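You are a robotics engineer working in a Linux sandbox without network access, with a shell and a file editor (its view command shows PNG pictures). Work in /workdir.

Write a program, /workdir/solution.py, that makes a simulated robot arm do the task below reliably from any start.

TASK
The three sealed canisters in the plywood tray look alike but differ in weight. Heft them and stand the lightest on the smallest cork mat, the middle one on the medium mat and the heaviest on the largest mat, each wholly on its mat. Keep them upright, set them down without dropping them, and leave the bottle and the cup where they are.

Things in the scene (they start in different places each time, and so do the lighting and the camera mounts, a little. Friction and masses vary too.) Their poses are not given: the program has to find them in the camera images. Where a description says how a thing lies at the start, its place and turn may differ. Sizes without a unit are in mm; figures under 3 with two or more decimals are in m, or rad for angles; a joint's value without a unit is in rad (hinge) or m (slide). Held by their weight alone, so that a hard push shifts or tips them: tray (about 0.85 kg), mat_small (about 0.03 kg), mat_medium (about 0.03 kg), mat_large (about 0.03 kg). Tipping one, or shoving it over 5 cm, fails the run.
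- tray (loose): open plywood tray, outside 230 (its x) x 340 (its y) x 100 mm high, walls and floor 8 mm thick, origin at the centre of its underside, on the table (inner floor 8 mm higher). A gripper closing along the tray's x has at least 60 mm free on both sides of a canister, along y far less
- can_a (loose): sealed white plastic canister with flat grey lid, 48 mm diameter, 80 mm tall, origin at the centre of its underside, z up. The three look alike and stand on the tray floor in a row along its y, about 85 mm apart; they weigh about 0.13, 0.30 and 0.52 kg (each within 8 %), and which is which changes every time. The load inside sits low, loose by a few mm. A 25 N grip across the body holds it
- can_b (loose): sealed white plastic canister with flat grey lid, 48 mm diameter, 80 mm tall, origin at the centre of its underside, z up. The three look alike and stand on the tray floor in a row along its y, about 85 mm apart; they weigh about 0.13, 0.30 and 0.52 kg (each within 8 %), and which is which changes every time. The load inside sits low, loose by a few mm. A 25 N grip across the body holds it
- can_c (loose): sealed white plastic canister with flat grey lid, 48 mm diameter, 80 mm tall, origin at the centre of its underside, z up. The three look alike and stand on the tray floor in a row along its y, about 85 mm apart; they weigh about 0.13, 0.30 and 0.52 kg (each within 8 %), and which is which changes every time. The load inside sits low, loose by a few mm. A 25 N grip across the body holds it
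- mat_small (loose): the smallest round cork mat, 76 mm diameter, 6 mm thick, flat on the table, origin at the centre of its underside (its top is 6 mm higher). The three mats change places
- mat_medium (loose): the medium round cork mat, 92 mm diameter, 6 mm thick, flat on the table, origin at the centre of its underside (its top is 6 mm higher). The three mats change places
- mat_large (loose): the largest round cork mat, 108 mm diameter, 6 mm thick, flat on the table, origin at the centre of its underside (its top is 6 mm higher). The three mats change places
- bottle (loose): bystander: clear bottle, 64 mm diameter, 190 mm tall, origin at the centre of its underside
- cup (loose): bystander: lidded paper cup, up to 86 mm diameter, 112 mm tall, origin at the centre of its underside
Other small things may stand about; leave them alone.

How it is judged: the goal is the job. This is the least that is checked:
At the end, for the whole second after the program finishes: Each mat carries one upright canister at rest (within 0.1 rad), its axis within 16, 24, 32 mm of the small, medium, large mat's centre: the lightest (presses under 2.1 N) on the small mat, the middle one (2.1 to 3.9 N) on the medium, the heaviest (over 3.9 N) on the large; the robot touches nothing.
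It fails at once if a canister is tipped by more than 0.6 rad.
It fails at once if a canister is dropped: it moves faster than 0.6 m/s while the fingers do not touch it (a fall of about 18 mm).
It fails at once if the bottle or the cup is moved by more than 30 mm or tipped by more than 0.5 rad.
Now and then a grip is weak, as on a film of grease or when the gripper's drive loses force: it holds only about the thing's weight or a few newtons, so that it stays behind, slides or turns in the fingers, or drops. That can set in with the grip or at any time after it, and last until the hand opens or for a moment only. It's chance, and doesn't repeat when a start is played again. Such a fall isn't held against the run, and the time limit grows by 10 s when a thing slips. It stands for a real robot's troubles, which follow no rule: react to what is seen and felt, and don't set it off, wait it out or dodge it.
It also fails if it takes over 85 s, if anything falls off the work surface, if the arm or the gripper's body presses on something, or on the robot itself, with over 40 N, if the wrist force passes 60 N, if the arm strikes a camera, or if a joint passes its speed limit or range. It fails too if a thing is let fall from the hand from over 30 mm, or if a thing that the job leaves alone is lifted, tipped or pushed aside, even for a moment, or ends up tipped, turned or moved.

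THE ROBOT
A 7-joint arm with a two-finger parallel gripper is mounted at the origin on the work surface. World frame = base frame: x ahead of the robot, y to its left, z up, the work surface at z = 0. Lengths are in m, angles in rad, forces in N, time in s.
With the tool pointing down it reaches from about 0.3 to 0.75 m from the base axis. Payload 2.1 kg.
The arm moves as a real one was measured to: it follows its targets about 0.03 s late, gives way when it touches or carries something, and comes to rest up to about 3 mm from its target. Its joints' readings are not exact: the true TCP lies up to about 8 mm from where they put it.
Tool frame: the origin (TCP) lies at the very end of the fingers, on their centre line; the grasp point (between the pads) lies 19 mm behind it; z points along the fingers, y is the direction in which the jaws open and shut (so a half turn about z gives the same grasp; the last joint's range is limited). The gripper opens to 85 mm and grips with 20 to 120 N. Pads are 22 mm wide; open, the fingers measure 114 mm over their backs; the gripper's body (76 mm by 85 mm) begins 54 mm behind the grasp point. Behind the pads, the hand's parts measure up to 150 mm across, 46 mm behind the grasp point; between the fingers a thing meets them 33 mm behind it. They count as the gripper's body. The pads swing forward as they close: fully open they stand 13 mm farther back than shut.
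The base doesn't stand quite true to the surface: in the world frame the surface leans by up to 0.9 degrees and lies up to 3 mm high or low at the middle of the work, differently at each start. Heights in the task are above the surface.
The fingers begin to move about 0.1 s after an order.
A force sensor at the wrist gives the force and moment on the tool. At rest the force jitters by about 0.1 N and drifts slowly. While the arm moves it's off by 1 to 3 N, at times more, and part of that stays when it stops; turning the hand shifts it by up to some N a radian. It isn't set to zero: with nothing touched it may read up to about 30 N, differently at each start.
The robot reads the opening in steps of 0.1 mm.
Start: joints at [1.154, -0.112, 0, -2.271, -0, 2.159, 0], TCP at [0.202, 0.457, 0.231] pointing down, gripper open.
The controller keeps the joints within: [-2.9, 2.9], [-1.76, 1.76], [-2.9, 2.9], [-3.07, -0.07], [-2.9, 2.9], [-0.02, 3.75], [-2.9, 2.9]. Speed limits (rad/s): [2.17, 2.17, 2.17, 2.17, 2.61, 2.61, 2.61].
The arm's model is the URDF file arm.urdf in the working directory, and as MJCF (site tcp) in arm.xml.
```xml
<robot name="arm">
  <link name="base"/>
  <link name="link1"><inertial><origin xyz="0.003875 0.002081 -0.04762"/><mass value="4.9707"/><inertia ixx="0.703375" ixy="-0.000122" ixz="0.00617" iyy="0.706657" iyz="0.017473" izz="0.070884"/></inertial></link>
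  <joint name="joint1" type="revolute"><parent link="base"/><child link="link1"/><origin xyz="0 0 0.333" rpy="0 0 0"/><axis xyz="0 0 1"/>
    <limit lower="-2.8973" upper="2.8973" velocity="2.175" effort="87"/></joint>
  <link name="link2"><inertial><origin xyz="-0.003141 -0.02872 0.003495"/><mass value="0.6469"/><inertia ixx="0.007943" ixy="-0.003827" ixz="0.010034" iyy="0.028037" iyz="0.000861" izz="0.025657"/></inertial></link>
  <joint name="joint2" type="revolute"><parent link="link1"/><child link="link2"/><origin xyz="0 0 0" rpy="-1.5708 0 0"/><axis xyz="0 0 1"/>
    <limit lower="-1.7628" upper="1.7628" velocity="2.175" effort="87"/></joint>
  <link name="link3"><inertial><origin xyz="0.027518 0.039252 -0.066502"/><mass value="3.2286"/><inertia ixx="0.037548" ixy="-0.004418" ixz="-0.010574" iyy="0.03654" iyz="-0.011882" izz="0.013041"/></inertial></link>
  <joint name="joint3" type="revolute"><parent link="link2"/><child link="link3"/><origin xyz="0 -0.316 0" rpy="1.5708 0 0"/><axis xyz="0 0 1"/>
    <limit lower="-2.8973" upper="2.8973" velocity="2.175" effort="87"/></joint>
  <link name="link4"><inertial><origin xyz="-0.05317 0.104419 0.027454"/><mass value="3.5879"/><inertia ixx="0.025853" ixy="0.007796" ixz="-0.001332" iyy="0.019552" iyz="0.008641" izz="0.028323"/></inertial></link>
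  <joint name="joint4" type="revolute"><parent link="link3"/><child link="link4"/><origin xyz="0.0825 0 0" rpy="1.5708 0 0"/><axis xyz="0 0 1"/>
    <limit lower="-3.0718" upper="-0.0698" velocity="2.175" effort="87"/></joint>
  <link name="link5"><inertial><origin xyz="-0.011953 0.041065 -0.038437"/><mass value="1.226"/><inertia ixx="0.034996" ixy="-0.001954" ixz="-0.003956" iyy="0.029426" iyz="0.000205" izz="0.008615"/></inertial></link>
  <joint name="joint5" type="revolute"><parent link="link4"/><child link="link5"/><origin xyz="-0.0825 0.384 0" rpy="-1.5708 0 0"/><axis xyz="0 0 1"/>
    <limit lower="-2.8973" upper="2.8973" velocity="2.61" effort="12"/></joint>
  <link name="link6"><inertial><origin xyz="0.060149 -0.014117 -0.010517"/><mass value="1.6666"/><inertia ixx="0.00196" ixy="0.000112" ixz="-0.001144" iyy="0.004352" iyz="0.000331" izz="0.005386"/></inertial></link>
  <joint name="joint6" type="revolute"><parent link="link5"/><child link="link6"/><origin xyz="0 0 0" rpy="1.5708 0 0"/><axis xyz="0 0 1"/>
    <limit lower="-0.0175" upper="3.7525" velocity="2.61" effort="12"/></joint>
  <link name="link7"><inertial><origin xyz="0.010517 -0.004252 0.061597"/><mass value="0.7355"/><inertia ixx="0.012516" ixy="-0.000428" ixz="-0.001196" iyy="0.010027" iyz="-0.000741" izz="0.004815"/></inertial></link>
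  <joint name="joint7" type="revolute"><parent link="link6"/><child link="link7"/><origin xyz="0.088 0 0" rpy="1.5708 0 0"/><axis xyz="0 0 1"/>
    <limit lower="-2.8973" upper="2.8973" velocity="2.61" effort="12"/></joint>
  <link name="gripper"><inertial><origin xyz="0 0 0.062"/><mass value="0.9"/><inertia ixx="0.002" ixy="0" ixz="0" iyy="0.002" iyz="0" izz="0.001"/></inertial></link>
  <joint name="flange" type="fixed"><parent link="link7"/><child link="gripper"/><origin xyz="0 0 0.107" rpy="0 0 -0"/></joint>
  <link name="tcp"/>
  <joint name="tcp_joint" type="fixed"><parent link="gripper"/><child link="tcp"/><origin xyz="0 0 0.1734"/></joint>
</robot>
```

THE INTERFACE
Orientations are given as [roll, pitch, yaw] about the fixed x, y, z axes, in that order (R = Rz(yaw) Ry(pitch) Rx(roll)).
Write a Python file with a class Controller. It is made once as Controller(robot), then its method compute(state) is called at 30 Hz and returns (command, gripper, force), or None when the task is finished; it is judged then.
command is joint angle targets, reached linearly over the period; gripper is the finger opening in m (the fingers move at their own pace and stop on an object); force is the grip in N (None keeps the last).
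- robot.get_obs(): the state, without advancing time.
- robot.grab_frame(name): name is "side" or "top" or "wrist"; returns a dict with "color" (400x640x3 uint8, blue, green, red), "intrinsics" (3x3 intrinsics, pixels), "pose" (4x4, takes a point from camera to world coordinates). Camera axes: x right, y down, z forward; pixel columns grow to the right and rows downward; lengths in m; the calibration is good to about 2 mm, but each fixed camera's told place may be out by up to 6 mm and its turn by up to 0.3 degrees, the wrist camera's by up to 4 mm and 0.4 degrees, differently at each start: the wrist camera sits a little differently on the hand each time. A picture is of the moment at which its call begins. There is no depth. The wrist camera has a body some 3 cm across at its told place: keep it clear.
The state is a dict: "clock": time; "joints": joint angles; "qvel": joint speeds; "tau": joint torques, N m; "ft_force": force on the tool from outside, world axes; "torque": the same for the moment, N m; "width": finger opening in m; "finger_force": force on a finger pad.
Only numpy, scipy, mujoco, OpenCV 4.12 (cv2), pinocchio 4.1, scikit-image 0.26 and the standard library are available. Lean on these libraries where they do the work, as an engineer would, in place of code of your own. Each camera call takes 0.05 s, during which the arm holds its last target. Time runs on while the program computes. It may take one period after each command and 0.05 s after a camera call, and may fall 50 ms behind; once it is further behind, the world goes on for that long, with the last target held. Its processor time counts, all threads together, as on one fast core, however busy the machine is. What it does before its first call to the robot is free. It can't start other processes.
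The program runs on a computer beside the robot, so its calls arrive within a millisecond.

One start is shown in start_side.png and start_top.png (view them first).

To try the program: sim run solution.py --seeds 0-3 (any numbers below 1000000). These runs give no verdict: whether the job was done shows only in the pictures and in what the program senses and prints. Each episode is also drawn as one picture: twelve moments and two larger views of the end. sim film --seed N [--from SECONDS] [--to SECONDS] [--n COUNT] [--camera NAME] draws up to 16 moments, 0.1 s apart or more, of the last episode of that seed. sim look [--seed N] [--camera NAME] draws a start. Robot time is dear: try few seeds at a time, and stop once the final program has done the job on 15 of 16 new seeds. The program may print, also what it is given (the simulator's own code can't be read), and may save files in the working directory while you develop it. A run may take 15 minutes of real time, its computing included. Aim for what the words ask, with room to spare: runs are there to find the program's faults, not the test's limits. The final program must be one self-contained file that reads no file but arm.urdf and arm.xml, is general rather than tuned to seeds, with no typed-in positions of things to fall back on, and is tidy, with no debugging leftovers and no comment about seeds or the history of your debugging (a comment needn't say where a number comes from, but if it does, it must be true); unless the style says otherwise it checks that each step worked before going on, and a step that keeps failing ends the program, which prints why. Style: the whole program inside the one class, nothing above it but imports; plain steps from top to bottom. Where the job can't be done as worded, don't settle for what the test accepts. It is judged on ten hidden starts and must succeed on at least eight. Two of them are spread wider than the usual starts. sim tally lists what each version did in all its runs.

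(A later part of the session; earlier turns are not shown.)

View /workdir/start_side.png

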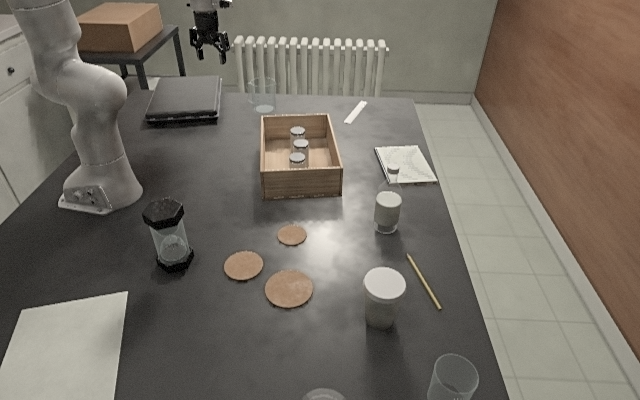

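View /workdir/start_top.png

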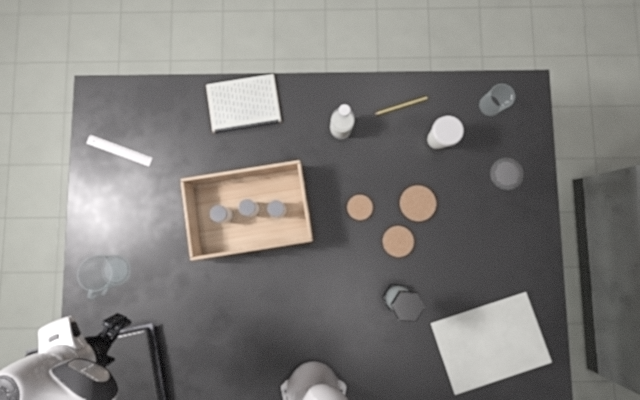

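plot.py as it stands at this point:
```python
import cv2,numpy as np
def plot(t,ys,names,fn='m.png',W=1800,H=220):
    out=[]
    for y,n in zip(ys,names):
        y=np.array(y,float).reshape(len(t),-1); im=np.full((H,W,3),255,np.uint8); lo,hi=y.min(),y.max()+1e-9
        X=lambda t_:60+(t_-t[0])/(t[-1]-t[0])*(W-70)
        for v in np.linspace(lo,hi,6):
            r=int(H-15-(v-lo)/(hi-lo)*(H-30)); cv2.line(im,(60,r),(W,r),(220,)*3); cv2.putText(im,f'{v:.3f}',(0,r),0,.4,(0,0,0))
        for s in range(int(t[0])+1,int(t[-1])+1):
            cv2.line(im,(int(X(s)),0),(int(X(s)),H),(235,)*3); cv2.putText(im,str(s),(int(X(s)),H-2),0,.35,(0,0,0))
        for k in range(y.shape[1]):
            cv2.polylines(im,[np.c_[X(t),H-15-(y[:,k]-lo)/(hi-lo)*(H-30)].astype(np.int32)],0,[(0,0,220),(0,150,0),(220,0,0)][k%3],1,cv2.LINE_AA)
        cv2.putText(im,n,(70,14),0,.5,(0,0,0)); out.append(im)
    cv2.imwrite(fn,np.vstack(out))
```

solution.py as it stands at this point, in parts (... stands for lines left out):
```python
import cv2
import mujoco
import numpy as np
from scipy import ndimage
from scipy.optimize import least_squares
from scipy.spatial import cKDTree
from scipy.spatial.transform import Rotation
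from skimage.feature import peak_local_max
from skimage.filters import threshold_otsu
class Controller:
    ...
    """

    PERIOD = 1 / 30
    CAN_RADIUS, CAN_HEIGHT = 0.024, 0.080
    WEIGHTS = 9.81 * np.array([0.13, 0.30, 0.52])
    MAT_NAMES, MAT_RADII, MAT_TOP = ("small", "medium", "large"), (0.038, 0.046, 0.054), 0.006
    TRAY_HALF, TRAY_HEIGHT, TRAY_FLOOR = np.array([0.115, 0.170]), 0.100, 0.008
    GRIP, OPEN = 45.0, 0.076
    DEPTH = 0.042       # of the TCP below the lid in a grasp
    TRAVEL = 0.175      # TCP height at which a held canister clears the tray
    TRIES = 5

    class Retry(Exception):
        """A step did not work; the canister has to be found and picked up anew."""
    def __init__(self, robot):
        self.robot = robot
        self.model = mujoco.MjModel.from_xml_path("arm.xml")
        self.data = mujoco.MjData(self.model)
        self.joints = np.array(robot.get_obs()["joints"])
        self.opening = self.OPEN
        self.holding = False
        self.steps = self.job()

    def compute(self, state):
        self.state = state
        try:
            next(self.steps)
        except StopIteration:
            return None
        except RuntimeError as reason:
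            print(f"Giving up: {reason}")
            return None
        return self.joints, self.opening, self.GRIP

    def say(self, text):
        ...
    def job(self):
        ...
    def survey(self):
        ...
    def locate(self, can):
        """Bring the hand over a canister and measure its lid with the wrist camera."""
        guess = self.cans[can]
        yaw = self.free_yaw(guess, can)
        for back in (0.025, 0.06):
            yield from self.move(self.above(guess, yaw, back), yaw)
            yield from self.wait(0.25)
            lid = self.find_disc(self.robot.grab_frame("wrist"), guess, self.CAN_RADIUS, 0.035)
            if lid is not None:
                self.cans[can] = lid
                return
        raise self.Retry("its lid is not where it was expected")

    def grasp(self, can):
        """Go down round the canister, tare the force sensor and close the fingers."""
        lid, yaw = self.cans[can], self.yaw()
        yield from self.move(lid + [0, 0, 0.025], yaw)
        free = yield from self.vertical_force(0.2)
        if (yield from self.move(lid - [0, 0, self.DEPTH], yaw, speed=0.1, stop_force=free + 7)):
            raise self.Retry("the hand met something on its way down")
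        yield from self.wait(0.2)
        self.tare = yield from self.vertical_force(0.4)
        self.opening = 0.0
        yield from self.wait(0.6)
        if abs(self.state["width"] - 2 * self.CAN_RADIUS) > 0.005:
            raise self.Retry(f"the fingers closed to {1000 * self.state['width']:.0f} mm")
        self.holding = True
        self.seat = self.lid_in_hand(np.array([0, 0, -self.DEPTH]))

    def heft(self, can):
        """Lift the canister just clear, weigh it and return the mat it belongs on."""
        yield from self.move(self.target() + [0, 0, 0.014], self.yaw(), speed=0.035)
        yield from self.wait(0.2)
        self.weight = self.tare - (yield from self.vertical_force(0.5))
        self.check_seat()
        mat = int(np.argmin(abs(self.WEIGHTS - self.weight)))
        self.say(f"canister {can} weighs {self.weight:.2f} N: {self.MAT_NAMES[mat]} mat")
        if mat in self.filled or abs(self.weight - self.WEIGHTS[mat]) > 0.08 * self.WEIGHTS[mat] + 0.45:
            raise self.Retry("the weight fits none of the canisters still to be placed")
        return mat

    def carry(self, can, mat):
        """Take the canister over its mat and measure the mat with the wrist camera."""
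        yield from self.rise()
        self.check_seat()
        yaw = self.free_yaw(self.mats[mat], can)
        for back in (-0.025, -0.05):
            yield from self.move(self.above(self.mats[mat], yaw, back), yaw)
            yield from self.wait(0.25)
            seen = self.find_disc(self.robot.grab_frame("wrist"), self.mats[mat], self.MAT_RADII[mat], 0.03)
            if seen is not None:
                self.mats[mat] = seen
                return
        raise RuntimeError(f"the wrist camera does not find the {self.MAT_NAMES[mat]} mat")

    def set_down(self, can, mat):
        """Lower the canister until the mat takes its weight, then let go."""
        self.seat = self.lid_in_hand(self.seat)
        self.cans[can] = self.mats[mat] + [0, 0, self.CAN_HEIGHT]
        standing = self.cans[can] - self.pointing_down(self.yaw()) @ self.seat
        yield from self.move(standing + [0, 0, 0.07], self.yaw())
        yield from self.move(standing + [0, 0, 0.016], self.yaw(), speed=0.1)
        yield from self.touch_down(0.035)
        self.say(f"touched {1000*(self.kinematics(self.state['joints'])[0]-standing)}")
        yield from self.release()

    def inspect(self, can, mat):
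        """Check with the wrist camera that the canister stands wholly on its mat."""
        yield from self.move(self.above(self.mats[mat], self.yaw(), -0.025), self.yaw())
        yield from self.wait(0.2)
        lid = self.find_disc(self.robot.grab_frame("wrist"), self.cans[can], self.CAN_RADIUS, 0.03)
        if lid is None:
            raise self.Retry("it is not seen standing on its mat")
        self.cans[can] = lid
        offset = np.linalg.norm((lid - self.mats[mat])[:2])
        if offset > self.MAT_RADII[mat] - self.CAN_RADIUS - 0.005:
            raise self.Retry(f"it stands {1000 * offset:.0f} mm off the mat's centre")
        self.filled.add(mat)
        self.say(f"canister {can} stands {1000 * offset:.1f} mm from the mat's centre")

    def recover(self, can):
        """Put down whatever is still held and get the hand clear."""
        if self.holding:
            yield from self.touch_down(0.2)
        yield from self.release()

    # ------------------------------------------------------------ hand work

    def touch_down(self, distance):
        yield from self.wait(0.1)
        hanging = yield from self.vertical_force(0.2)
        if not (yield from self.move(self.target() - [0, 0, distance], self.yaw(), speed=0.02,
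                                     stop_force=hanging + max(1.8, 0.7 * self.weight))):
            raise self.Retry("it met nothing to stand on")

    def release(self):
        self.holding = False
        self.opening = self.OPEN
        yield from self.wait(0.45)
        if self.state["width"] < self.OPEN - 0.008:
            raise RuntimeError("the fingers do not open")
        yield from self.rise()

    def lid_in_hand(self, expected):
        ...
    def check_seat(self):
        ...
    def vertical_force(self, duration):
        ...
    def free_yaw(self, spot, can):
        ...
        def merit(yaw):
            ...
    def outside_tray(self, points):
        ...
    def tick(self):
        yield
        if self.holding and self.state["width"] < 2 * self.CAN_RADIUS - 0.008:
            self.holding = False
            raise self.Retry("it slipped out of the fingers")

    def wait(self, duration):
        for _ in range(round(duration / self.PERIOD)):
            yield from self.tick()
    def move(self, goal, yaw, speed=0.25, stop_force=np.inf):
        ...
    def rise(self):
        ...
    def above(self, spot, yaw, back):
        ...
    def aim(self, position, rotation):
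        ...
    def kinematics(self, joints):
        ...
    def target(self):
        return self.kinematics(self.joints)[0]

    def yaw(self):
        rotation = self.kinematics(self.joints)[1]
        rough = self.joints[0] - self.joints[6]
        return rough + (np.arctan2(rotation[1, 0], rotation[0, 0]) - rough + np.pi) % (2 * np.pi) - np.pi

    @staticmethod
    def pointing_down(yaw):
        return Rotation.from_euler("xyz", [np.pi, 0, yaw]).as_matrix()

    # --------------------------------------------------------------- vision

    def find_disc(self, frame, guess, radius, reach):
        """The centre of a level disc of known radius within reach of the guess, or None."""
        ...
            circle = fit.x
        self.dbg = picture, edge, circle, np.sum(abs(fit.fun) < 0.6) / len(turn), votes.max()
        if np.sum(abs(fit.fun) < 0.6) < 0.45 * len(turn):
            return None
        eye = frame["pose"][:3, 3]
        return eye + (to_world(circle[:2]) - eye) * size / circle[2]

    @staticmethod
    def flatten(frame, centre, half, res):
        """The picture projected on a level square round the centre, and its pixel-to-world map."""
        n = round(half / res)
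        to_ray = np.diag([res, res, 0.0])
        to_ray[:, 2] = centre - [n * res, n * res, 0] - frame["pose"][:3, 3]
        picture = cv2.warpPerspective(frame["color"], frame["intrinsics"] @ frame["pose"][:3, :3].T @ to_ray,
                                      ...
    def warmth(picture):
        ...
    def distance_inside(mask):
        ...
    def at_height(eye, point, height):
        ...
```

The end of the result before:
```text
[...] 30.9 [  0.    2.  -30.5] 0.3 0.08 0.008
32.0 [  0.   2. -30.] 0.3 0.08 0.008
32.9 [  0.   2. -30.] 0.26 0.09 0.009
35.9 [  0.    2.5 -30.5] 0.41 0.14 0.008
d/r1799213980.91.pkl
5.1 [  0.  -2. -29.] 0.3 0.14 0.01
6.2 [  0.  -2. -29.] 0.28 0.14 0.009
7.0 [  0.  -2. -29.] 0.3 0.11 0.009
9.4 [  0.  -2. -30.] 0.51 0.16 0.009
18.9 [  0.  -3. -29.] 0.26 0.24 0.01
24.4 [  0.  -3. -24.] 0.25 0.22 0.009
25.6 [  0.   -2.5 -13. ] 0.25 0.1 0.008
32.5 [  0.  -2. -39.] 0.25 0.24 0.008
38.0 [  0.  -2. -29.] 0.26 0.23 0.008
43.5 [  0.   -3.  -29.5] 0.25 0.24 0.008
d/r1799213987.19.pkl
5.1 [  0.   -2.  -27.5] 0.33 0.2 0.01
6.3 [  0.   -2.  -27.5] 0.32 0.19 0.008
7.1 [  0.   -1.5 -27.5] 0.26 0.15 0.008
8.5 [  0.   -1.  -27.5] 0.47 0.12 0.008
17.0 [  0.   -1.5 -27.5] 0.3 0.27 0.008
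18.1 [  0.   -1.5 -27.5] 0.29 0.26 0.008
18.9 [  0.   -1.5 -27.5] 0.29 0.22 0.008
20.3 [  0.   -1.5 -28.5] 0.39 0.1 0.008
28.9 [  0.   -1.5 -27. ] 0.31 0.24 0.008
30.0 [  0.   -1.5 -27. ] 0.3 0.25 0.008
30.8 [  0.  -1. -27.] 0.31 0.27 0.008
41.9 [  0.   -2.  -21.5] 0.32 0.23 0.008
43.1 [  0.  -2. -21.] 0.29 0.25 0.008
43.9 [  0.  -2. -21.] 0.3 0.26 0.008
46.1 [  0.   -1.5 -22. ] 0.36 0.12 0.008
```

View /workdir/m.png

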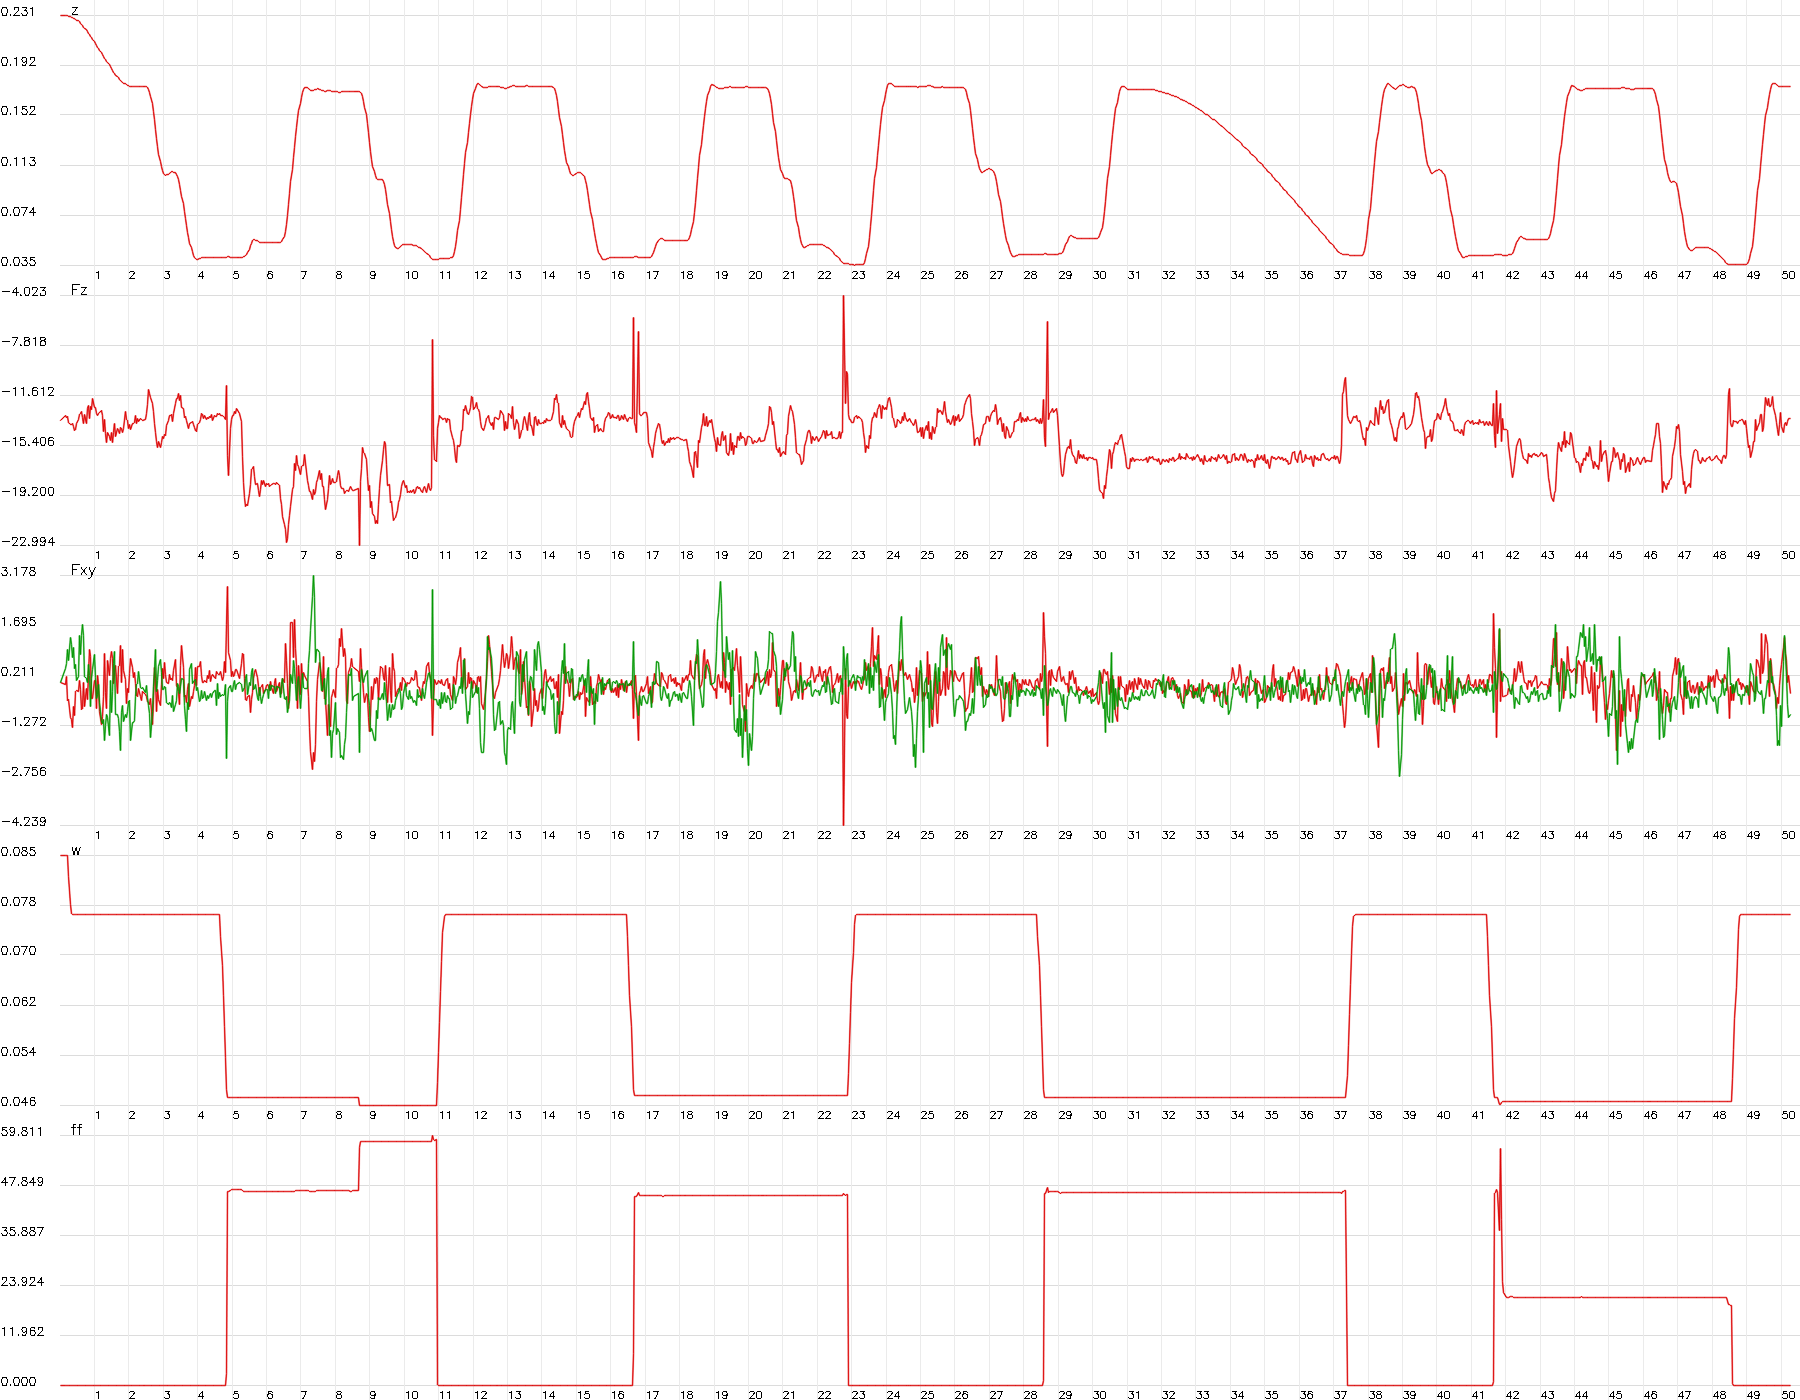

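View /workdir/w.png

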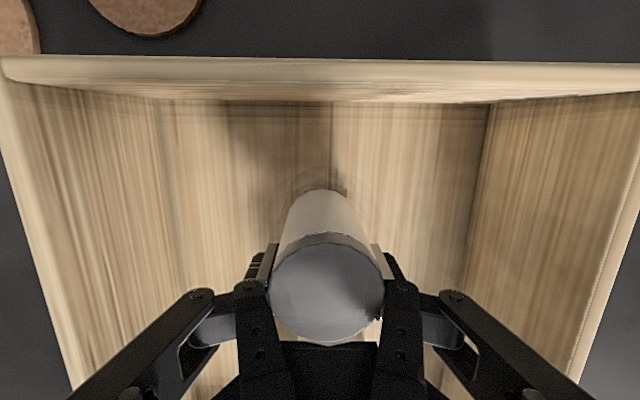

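```bash
cd /workdir; cat > tr.py <<'E'
import pickle,sys,cv2,numpy as np
from solution import Controller
from plot import plot
log,fr,fits=pickle.load(open(sys.argv[1],'rb'));a,b=map(float,sys.argv[2:4])
class R:
    def get_obs(s): return log[0][1]
c=Controller(R());L=[l for l in log if a<=l[1]['clock']<=b]
g=lambda k:np.array([l[1][k] for l in L])
t=g('clock');F=g('ft_force');P=np.array([c.kinematics(q)[0] for q in g('joints')])
plot(t,[P[:,2],P[:,:2],F[:,2],F[:,:2]-F[0,:2],np.clip(g('width'),0.04,.052),g('finger_force')],['z','xy','Fz','Fxy','w','ff'],H=150,W=1600)
im=[cv2.putText(cv2.resize(f['color'],(400,250),interpolation=cv2.INTER_AREA),f"{s['clock']:.1f}",(5,20),0,.6,(0,0,255),2) for n,f,s in fr if a<=s['clock']<=b][:12]
while len(im)%4: im.append(im[0]*0)
cv2.imwrite(sys.argv[4],np.vstack([cv2.imread('m.png')]+[np.hstack(im[i:i+4]) for i in range(0,len(im),4)]))
E
python3 tr.py d/r1799213980.91.pkl 18 28 a.png;python3 tr.py d/r1799213987.19.pkl 39 51 b.png
```

View /workdir/a.png

View /workdir/b.png

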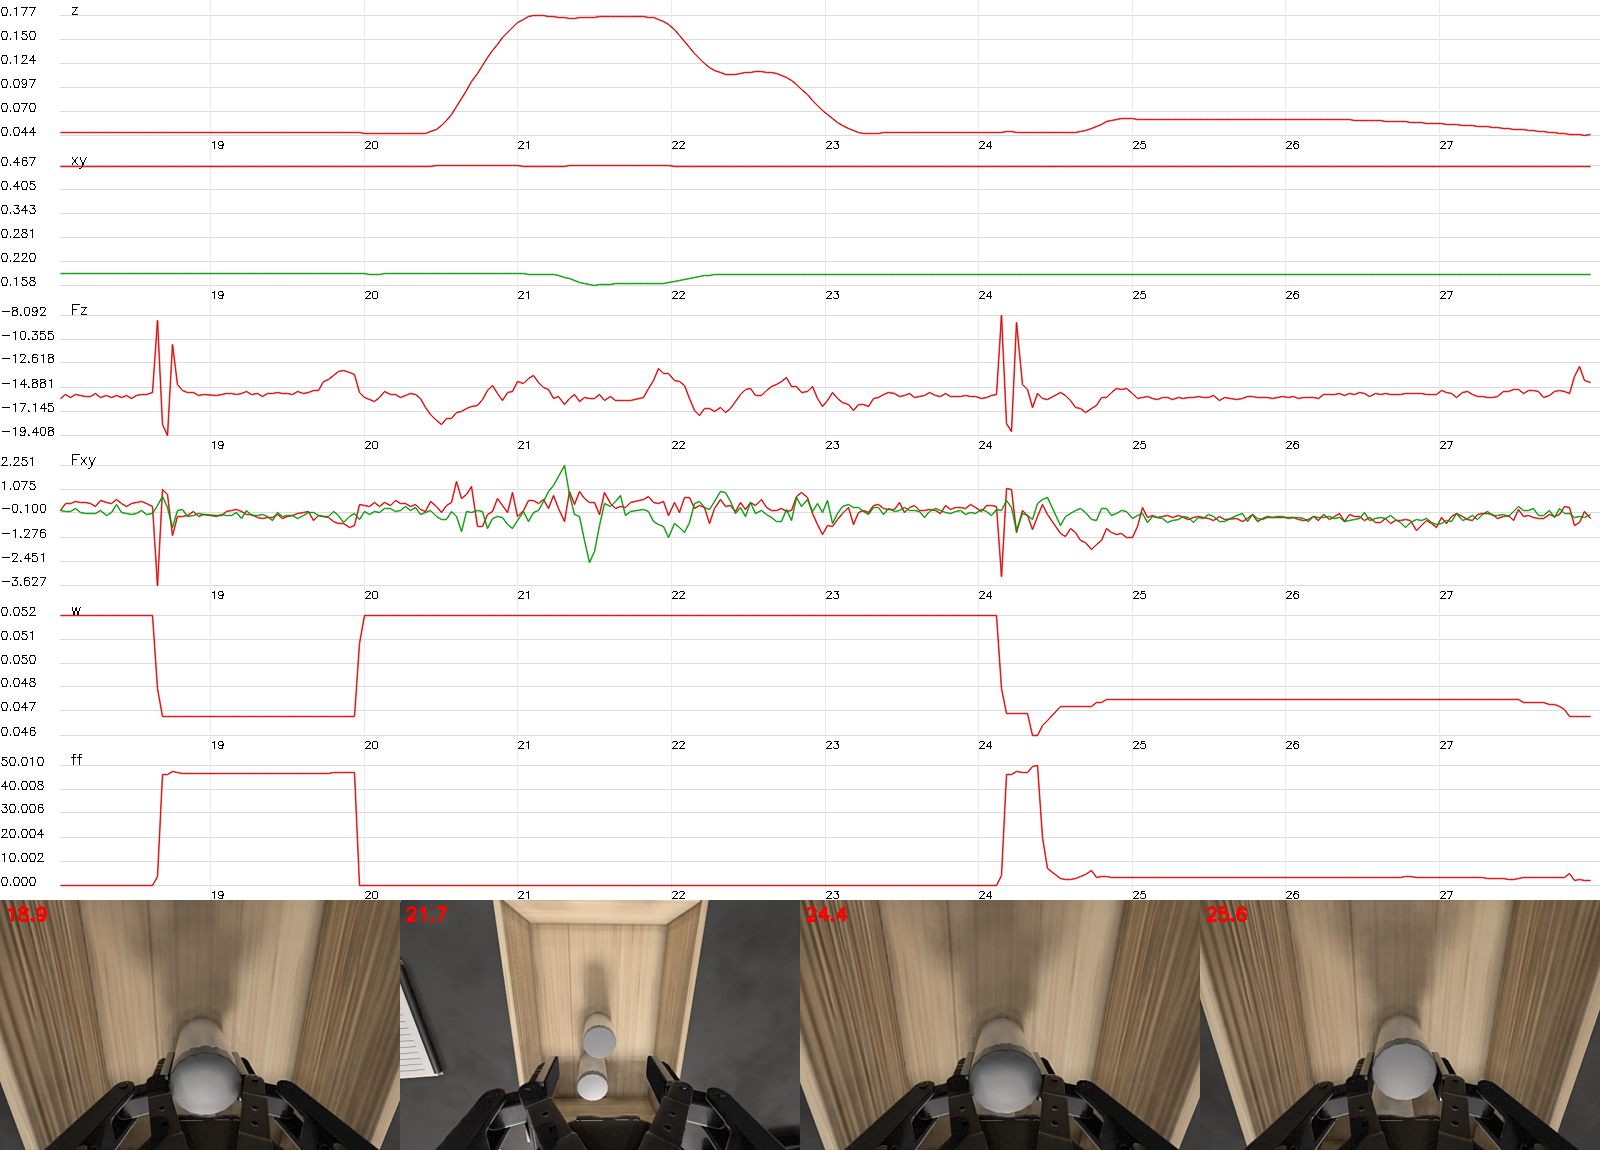

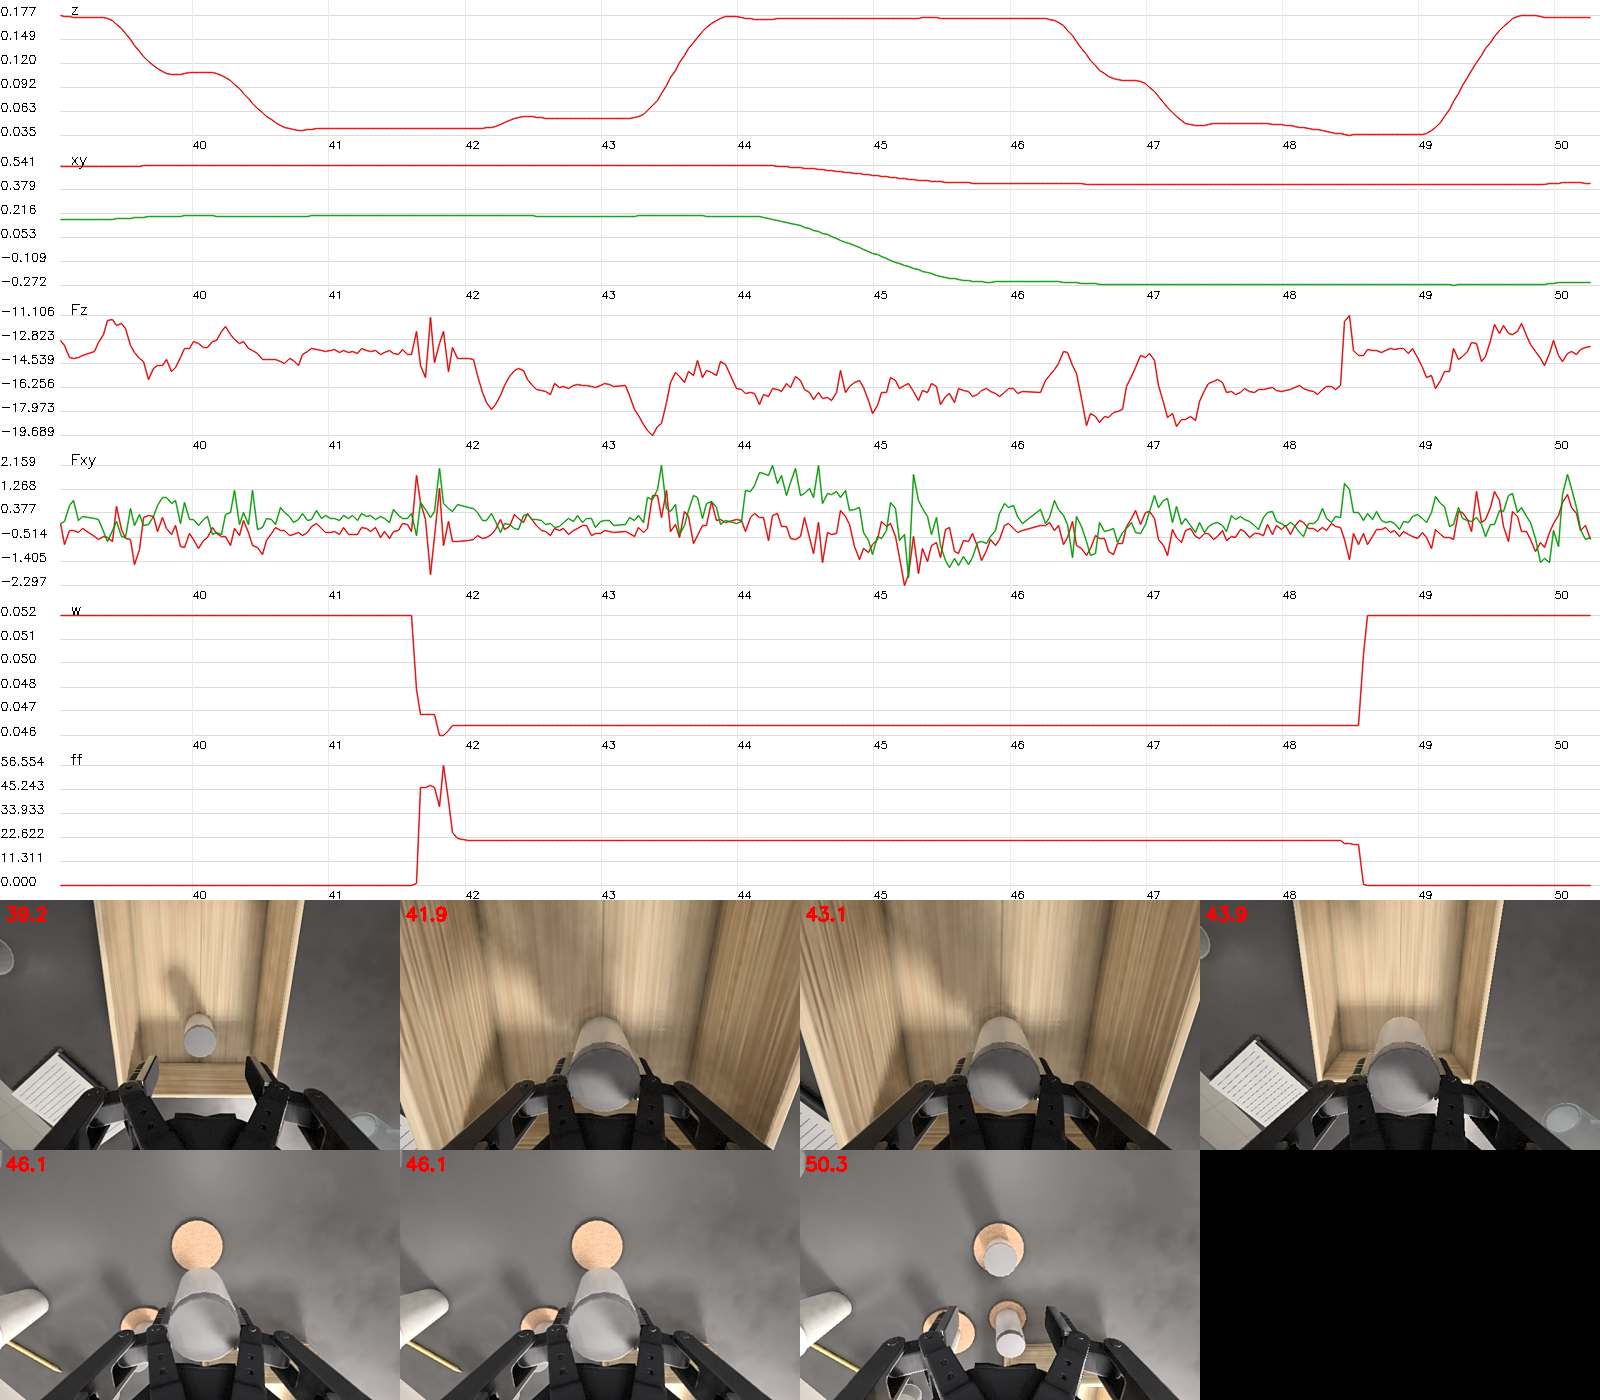

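```bash
cd /workdir; cat > ed.py <<'E'
import re
def swap(s,name,new):
    m=re.search(r'    def %s\(.*?(?=\n    (def |# ---|@static))'%name,s,re.S); assert m,name
    return s[:m.start()]+new.strip('\n')+'\n'+s[m.end():] if new else s[:m.start()]+s[m.end()+1:]
def rep(s,a,b):
    assert a in s,a
    return s.replace(a,b)
E
cat > e1.py <<'E'
from ed import *
s=open('solution.py').read()
s=rep(s,"    WEIGHTS =","    LID_RADIUS = 0.0235  # of the lid's flat top as the edge fit sees it\n    WEIGHTS =")
s=rep(s,"GRIP, OPEN = 45.0, 0.076","GRIP, HARD_GRIP, OPEN = 45.0, 100.0, 0.076")
s=rep(s,"self.opening = self.OPEN\n        self.holding = False\n        self.steps","self.opening, self.force = self.OPEN, self.GRIP\n        self.holding = False\n        self.steps")
s=rep(s,"self.opening, self.GRIP\n\n","self.opening, self.force\n\n")
s=rep(s,"guess, self.CAN_RADIUS, 0.035","guess, self.LID_RADIUS, 0.035")
s=rep(s,"self.cans[can], self.CAN_RADIUS, 0.03","self.cans[can], self.LID_RADIUS, 0.03")
s=swap(s,'grasp','''
    def grasp(self, can):
        """Go down round the canister, tare the force sensor and close the fingers."""
        lid, yaw = self.cans[can], self.yaw()
        yield from self.move(lid + [0, 0, 0.025], yaw)
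        free = yield from self.vertical_force(0.2)
        if (yield from self.move(lid - [0, 0, self.DEPTH], yaw, speed=0.06, stop_force=free + 6)):
            raise self.Retry("the hand met something on its way down")
        yield from self.wait(0.2)
        self.tare = yield from self.vertical_force(0.5)
        self.opening = 0.0
        yield from self.wait(0.7)
        if abs(self.state["width"] - 2 * self.CAN_RADIUS) > 0.005:
            raise self.Retry(f"the fingers closed to {1000 * self.state['width']:.0f} mm")
        position, rotation = self.kinematics(self.state["joints"])
        self.seat = rotation.T @ (lid - position)
        self.holding, self.floor = True, position[2]
        self.seat[1], self.seam = self.find_seam()
        self.check_grip()
''')
s=swap(s,'heft','''
    def heft(self, can):
        """Lift the canister just clear, weigh it and return the mat it belongs on."""
        yield from self.move(self.target() + [0, 0, 0.012], self.yaw(), speed=0.015)
        yield from self.wait(0.2)
        self.hanging = yield from self.vertical_force(0.6)
        self.check_grip()
        weight = self.tare - self.hanging
        mat = int(np.argmin(abs(self.WEIGHTS - weight)))
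        self.say(f"canister {can} weighs {weight:.2f} N: {self.MAT_NAMES[mat]} mat")
        if mat in self.filled or abs(weight - self.WEIGHTS[mat]) > 0.08 * self.WEIGHTS[mat] + 0.45:
            raise self.Retry("the weight fits none of the canisters still to be placed")
        return mat
''')
s=rep(s,'''        yield from self.rise()
        self.check_seat()
''','''        yield from self.rise(speed=0.12)
        self.check_grip()
''')
s=swap(s,'set_down','''
    def set_down(self, can, mat):
        """Lower the canister until the mat takes its weight, then let go."""
        self.cans[can] = self.mats[mat] + [0, 0, self.CAN_HEIGHT]
        standing = self.cans[can] - self.pointing_down(self.yaw()) @ self.seat
        self.floor = standing[2]
        yield from self.move(np.append(standing[:2], self.TRAVEL), self.yaw())
        yield from self.touch_down()
        self.say(f"touched {1000*(self.kinematics(self.state['joints'])[0]-standing)}")
        yield from self.release()
''')
s=swap(s,'recover','''
    def recover(self, can):
        """Put down whatever is still held and get the hand clear."""
        if self.holding:
            try:
                yield from self.touch_down()
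            except self.Retry as reason:
                self.say(f"canister {can}: {reason}")
        yield from self.release()
''')
s=swap(s,'touch_down','''
    def touch_down(self):
        """Lower the held canister, slowly at the end, until what is below carries it."""
        if self.target()[2] > self.floor + 0.055:
            yield from self.move(np.append(self.target()[:2], self.floor + 0.045), self.yaw(), speed=0.12)
        yield from self.wait(0.2)
        self.hanging = yield from self.vertical_force(0.3)
        expected = self.floor + max(0, self.find_seam()[1] - self.seam)
        goal, rotation = self.target(), self.pointing_down(self.yaw())
        while self.state["ft_force"][2] < self.hanging + 2.0:
            if goal[2] < self.floor - 0.015:
                raise RuntimeError("the canister meets nothing to stand on")
            goal[2] -= self.PERIOD * np.clip(2.5 * (goal[2] - expected), 0.012, 0.04)
            self.aim(goal, rotation)
            yield from self.tick()
''')
s=rep(s,'''        self.opening = self.OPEN
        yield from self.wait(0.45)
''','''        self.opening, self.force = self.OPEN, self.GRIP
        yield from self.wait(0.45)
        self.say(f"second weight {(yield from self.vertical_force(0.3)) - self.hanging:.2f}")
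''')
s=swap(s,'lid_in_hand','')
s=swap(s,'check_seat','''
    def check_grip(self):
        if self.state["finger_force"] < 0.5 * self.GRIP:
            raise self.Retry(f"the pads press with only {self.state['finger_force']:.0f} N")
        slide = self.find_seam()[1] - self.seam
        if abs(slide) > 0.004:
            raise self.Retry(f"it slid {1000 * slide:.0f} mm in the fingers")
''')
s=rep(s,'''            raise self.Retry("it slipped out of the fingers")
''','''            raise self.Retry("it slipped out of the fingers")
        if self.holding and self.state["finger_force"] < 0.5 * self.GRIP and self.force < self.HARD_GRIP:
            self.say("the grip is weak: squeezing harder")
            self.force = self.HARD_GRIP
''')
s=swap(s,'rise','''
    def rise(self, speed=0.25):
        yield from self.move(np.append(self.target()[:2], self.TRAVEL), self.yaw(), speed)
''')
s=rep(s,'''    @staticmethod
    def flatten''','''    def find_seam(self):
        """Tool y and z of the held canister's seam, where its white body meets the darker lid."""
        frame = self.robot.grab_frame("wrist")
        position, rotation = self.kinematics(self.state["joints"])
        sideways, along = np.arange(-0.007, 0.0071, 0.0005), np.arange(-0.046, 0.015, 0.0005)
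        y, z, turn = np.meshgrid(sideways, along, np.linspace(-0.8, 0.8, 21), indexing="ij")
        arcs = np.stack([self.seat[0] - self.CAN_RADIUS * np.cos(turn),
                         y + self.CAN_RADIUS * np.sin(turn), z], axis=-1)
        seen = (position + arcs @ rotation.T - frame["pose"][:3, 3]) @ frame["pose"][:3, :3] @ frame["intrinsics"].T
        bright = ndimage.map_coordinates(np.log(frame["color"].mean(axis=2) + 30),
                                         [seen[..., 1] / seen[..., 2], seen[..., 0] / seen[..., 2]], order=1)
        step = (bright[:, 6:] - bright[:, :-6]).mean(axis=2)
        strength = step.max(axis=0)
        seam = np.flatnonzero((strength == ndimage.maximum_filter1d(strength, 13))
                              & (strength >= 0.65 * strength.max()))[-1]
        self.say(f"seam {1000*self.seat[0]:.1f} {1000*sideways[step[:, seam].argmax()]:.1f} {1000*along[seam + 3]:.1f} {strength[seam]:.2f} ff {self.state['finger_force']:.0f} w {self.state['width']*1000:.1f}")
        return sideways[step[:, seam].argmax()], along[seam + 3]

    @staticmethod
    def flatten''')
s=rep(s,"self.holding = False\n        self.steps","self.holding = False\n        self.hanging = 0\n        self.steps")
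open('solution.py','w').write(s)
E
python3 e1.py;cat solution.py tail.py > dev.py; sim run dev.py --seeds 3-8
```

```text
seed 3: ran (55.8 s, 0.1 s of it while the program computed)
  peaks (forces smoothed over 0.04 s; joint_speed as a share of its limit): {'wrist_N': 7.94, 'joint_speed': 0.52}
  printed:
      5.4 s  seam 0.3 -0.0 -27.0 0.25 ff 3 w 47.8
      5.4 s  canister 0: the pads press with only 3 N
      5.5 s  the grip is weak: squeezing harder
      6.0 s  seam 0.3 -0.0 -27.0 0.25 ff 3 w 47.8
      7.8 s  second weight 0.33
     12.7 s  seam 0.3 -0.5 -28.0 0.27 ff 46 w 46.7
     12.7 s  seam 0.3 -0.5 -28.0 0.27 ff 46 w 46.7
     14.3 s  seam 0.3 -0.5 -26.5 0.27 ff 29 w 47.0
     14.3 s  canister 0 weighs 1.20 N: small mat
     15.4 s  seam 0.3 -0.0 -27.0 0.27 ff 29 w 47.0
     18.7 s  seam 0.3 -0.0 -27.5 0.43 ff 29 w 47.0
     20.2 s  touched [-0.8  0.2  2.4]
     20.9 s  second weight 1.43
     22.3 s  canister 0 stands 0.1 mm from the mat's centre
     27.5 s  seam 0.3 -0.5 -27.5 0.26 ff 48 w 47.0
     27.5 s  seam 0.3 -0.5 -27.5 0.27 ff 48 w 47.0
     29.2 s  seam 0.3 -1.0 -27.5 0.25 ff 47 w 47.0
     29.2 s  canister 1 weighs 5.36 N: large mat
     30.3 s  seam 0.3 -1.0 -27.5 0.29 ff 47 w 47.0
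     34.5 s  seam 0.3 -0.5 -28.5 0.43 ff 47 w 47.0
     35.9 s  touched [-1.7  0.8 -0.2]
     36.7 s  second weight 5.25
     38.0 s  canister 1 stands 3.2 mm from the mat's centre
     44.3 s  seam 0.5 -0.5 -27.5 0.30 ff 47 w 47.5
     44.3 s  seam 0.5 -1.0 -27.5 0.30 ff 47 w 47.5
     46.0 s  seam 0.5 -1.0 -27.5 0.30 ff 46 w 47.5
     46.0 s  canister 2 weighs 3.16 N: medium mat
     47.0 s  seam 0.5 -1.0 -27.5 0.29 ff 47 w 47.5
     51.1 s  seam 0.5 -0.5 -28.0 0.46 ff 47 w 47.5
     52.3 s  touched [-1.1  1.   4.3]
     53.1 s  second weight 3.05
     54.5 s  canister 2 stands 1.3 mm from the mat's centre
     54.5 s  all three canisters stand on their mats
    d/r1799214171.88.pkl
seed 4: ran (51.44 s, 0.09 s of it while the program computed)
  peaks (forces smoothed over 0.04 s; joint_speed as a share of its limit): {'wrist_N': 7.48, 'joint_speed': 0.53}
  printed:
      5.3 s  seam 0.4 -0.0 -28.0 0.23 ff 46 w 46.7
      5.3 s  seam 0.4 -0.0 -28.0 0.23 ff 46 w 46.7
      7.0 s  seam 0.4 -0.0 -27.5 0.22 ff 46 w 46.7
      7.0 s  canister 0 weighs 1.24 N: small mat
      8.1 s  seam 0.4 -0.5 -28.0 0.19 ff 46 w 46.7
     11.6 s  seam 0.4 -0.0 -29.0 0.47 ff 46 w 46.7
     13.4 s  touched [-0.8  0.3 -0.8]
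     14.1 s  second weight 1.35
     15.5 s  canister 0 stands 1.8 mm from the mat's centre
     21.0 s  seam 0.4 -0.5 -26.5 0.24 ff 47 w 47.2
     21.0 s  seam 0.4 -0.5 -27.0 0.24 ff 47 w 47.2
     22.7 s  seam 0.4 -0.5 -26.5 0.24 ff 47 w 47.2
     22.7 s  canister 1 weighs 4.77 N: large mat
     23.8 s  seam 0.4 -1.0 -27.5 0.22 ff 47 w 47.2
     29.2 s  seam 0.4 -0.0 -29.0 0.29 ff 47 w 47.2
     30.9 s  touched [-1.2  1.  -3. ]
     31.7 s  second weight 4.71
     33.1 s  canister 1 stands 5.1 mm from the mat's centre
     40.4 s  seam 0.5 -0.5 -27.5 0.31 ff 47 w 47.3
     40.4 s  seam 0.5 -0.5 -27.5 0.31 ff 47 w 47.3
     42.1 s  seam 0.5 -0.5 -27.0 0.28 ff 47 w 47.3
     42.1 s  canister 2 weighs 3.03 N: medium mat
     43.1 s  seam 0.5 -0.5 -27.0 0.23 ff 47 w 47.3
     46.5 s  seam 0.5 -0.0 -28.0 0.50 ff 47 w 47.3
     48.0 s  touched [-1.4  0.1  2.4]
     48.7 s  second weight 2.63
     50.1 s  canister 2 stands 1.4 mm from the mat's centre
     50.1 s  all three canisters stand on their mats
    d/r1799214157.80.pkl
seed 5: ran (50.08 s, 0.1 s of it while the program computed)
  peaks (forces smoothed over 0.04 s; joint_speed as a share of its limit): {'wrist_N': 6.95, 'joint_speed': 0.5}
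  printed:
      5.4 s  seam 0.2 -1.5 -30.5 0.33 ff 48 w 47.5
      5.4 s  seam 0.2 -1.0 -30.5 0.33 ff 48 w 47.5
      7.1 s  seam 0.2 -1.5 -30.0 0.34 ff 47 w 47.5
      7.1 s  canister 0 weighs 5.59 N: large mat
      8.2 s  seam 0.2 -2.0 -30.0 0.38 ff 47 w 47.5
     12.7 s  seam 0.2 -1.5 -31.0 0.52 ff 47 w 47.5
     14.2 s  touched [-1.7  1.  -1.5]
     15.0 s  second weight 5.23
     16.4 s  canister 0 stands 0.5 mm from the mat's centre
     22.8 s  seam 0.4 -1.0 -30.0 0.34 ff 47 w 47.7
     22.8 s  seam 0.4 -1.0 -30.0 0.34 ff 47 w 47.7
     24.5 s  seam 0.4 -1.0 -30.0 0.34 ff 46 w 47.7
     24.5 s  canister 1 weighs 1.59 N: small mat
     25.5 s  seam 0.4 -1.5 -30.0 0.32 ff 46 w 47.7
     29.0 s  seam 0.4 -1.5 -31.0 0.56 ff 46 w 47.7
     30.8 s  touched [-1.   0.3 -1.8]
     31.6 s  second weight 1.15
     33.0 s  canister 1 stands 1.4 mm from the mat's centre
     38.4 s  seam 0.4 -1.0 -30.0 0.36 ff 47 w 47.4
     38.4 s  seam 0.4 -1.0 -30.0 0.36 ff 47 w 47.4
     40.1 s  seam 0.4 -1.0 -30.5 0.36 ff 47 w 47.4
     40.1 s  canister 2 weighs 2.72 N: medium mat
     41.1 s  seam 0.4 -1.5 -30.0 0.35 ff 47 w 47.4
     45.3 s  seam 0.4 -1.0 -30.5 0.63 ff 47 w 47.4
     46.6 s  touched [-1.2  0.5  3.6]
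     47.4 s  second weight 2.83
     48.7 s  canister 2 stands 2.3 mm from the mat's centre
     48.7 s  all three canisters stand on their mats
    d/r1799214154.49.pkl
seed 6: ran (47.72 s, 0.1 s of it while the program computed)
  peaks (forces smoothed over 0.04 s; joint_speed as a share of its limit): {'wrist_N': 6.78, 'joint_speed': 0.52}
  printed:
      5.9 s  seam 0.0 -1.5 -30.5 0.29 ff 47 w 47.4
      5.9 s  seam 0.0 -1.5 -30.5 0.30 ff 47 w 47.4
      7.6 s  seam 0.0 -1.5 -30.5 0.27 ff 46 w 47.4
      7.6 s  canister 0 weighs 1.36 N: small mat
      8.6 s  seam 0.0 -1.0 -30.5 0.29 ff 46 w 47.4
     11.7 s  seam 0.0 -1.5 -31.0 0.54 ff 46 w 47.4
     13.3 s  touched [-0.6  0.4  0.9]
     14.0 s  second weight 1.06
     15.4 s  canister 0 stands 2.3 mm from the mat's centre
     20.5 s  seam -0.0 -1.5 -29.0 0.28 ff 47 w 47.4
     20.5 s  seam -0.0 -1.5 -29.0 0.29 ff 47 w 47.4
     22.2 s  seam -0.0 -1.5 -29.0 0.27 ff 47 w 47.4
     22.2 s  canister 1 weighs 3.08 N: medium mat
     23.1 s  seam -0.0 -1.0 -29.0 0.27 ff 47 w 47.4
     27.2 s  seam -0.0 -1.5 -29.5 0.51 ff 47 w 47.4
     28.8 s  touched [-0.9  0.6  0.9]
     29.5 s  second weight 2.68
     30.9 s  canister 1 stands 1.3 mm from the mat's centre
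     37.0 s  seam 0.2 -1.5 -28.0 0.32 ff 47 w 47.3
     37.0 s  seam 0.2 -1.5 -28.0 0.32 ff 47 w 47.3
     38.7 s  seam 0.2 -1.5 -28.0 0.31 ff 47 w 47.3
     38.7 s  canister 2 weighs 4.87 N: large mat
     39.6 s  seam 0.2 -1.0 -28.5 0.28 ff 47 w 47.3
     42.9 s  seam 0.2 -1.5 -29.0 0.51 ff 47 w 47.3
     44.3 s  touched [-1.6  0.5  1.5]
     45.0 s  second weight 5.09
     46.4 s  canister 2 stands 1.5 mm from the mat's centre
     46.4 s  all three canisters stand on their mats
    d/r1799214153.93.pkl
seed 7: ran (47.83 s, 0.07 s of it while the program computed)
  peaks (forces smoothed over 0.04 s; joint_speed as a share of its limit): {'wrist_N': 7.04, 'joint_speed': 0.42}
  printed:
      5.9 s  seam 0.3 1.0 -28.0 0.34 ff 47 w 46.6
      5.9 s  seam 0.3 1.0 -28.0 0.34 ff 47 w 46.6
      7.6 s  seam 0.3 1.0 -28.5 0.33 ff 46 w 46.6
      7.6 s  canister 0 weighs 2.89 N: medium mat
      8.7 s  seam 0.3 1.0 -28.5 0.32 ff 46 w 46.6
     11.7 s  seam 0.3 1.0 -29.0 0.56 ff 46 w 46.6
     13.4 s  touched [-1.2  0.9 -1.5]
     14.2 s  second weight 3.09
     15.6 s  canister 0 stands 0.6 mm from the mat's centre
     20.4 s  seam 0.3 1.0 -27.5 0.30 ff 47 w 46.9
     20.4 s  seam 0.3 1.0 -27.5 0.31 ff 47 w 46.9
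     22.1 s  seam 0.3 1.0 -27.5 0.30 ff 47 w 46.9
     22.1 s  canister 1 weighs 4.67 N: large mat
     23.1 s  seam 0.3 1.5 -27.5 0.30 ff 47 w 46.9
     27.2 s  seam 0.3 1.0 -28.5 0.54 ff 47 w 46.9
     28.7 s  touched [-1.1  1.4 -0.5]
     29.5 s  second weight 5.08
     30.9 s  canister 1 stands 1.1 mm from the mat's centre
     36.9 s  seam 0.5 1.0 -27.0 0.35 ff 47 w 47.6
     36.9 s  seam 0.5 1.0 -27.0 0.35 ff 47 w 47.6
     38.6 s  seam 0.5 1.0 -27.0 0.35 ff 46 w 47.6
     38.6 s  canister 2 weighs 1.77 N: small mat
     39.5 s  seam 0.5 1.0 -27.0 0.36 ff 46 w 47.6
     43.0 s  seam 0.5 1.0 -27.5 0.57 ff 46 w 47.6
     44.3 s  touched [-1.   0.2  3. ]
     45.1 s  second weight 1.37
     46.5 s  canister 2 stands 0.5 mm from the mat's centre
     46.5 s  all three canisters stand on their mats
    d/r1799214197.21.pkl
seed 8: ran (51.61 s, 0.09 s of it while the program computed)
  peaks (forces smoothed over 0.04 s; joint_speed as a share of its limit): {'wrist_N': 7.17, 'joint_speed': 0.44}
  printed:
      5.6 s  seam 0.3 1.5 -29.5 0.27 ff 46 w 47.2
      5.6 s  seam 0.3 2.0 -29.5 0.27 ff 46 w 47.2
      7.3 s  seam 0.3 1.0 -29.5 0.25 ff 46 w 47.2
      7.3 s  canister 0 weighs 1.40 N: small mat
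      8.3 s  seam 0.3 1.5 -29.5 0.27 ff 46 w 47.2
     12.6 s  seam 0.3 1.5 -30.5 0.50 ff 46 w 47.2
     14.2 s  touched [-0.4  0.7  1. ]
     14.9 s  second weight 0.97
     16.3 s  canister 0 stands 1.5 mm from the mat's centre
     22.6 s  seam 0.4 0.5 -29.0 0.26 ff 47 w 47.4
     22.6 s  seam 0.4 0.5 -29.0 0.26 ff 47 w 47.4
     24.3 s  seam 0.4 0.5 -29.0 0.24 ff 47 w 47.4
     24.3 s  canister 1 weighs 3.05 N: medium mat
     25.3 s  seam 0.4 1.5 -29.0 0.27 ff 47 w 47.4
     29.6 s  seam 0.4 1.5 -29.5 0.46 ff 47 w 47.4
     31.2 s  touched [-1.   0.8 -0.8]
     32.0 s  second weight 3.01
     33.4 s  canister 1 stands 2.5 mm from the mat's centre
     39.7 s  seam 0.3 1.5 -29.0 0.27 ff 48 w 47.3
     39.7 s  seam 0.3 1.5 -29.0 0.27 ff 48 w 47.3
     41.4 s  seam 0.3 1.5 -28.5 0.28 ff 47 w 47.3
     41.4 s  canister 2 weighs 5.43 N: large mat
     42.4 s  seam 0.3 1.5 -28.0 0.26 ff 47 w 47.3
     46.7 s  seam 0.3 1.5 -30.5 0.45 ff 47 w 47.3
     48.1 s  touched [-1.5  1.   0.5]
     48.9 s  second weight 5.40
     50.3 s  canister 2 stands 1.9 mm from the mat's centre
     50.3 s  all three canisters stand on their mats
    d/r1799214202.42.pkl
seed 3 drawn, picture: /workdir/pics/film_11_3.png
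seed 4 drawn, picture: /workdir/pics/film_11_4.png
seed 5 drawn, picture: /workdir/pics/film_11_5.png
seed 6 drawn, picture: /workdir/pics/film_11_6.png
seed 7 drawn, picture: /workdir/pics/film_11_7.png
seed 8 drawn, picture: /workdir/pics/film_11_8.png
6 run
```

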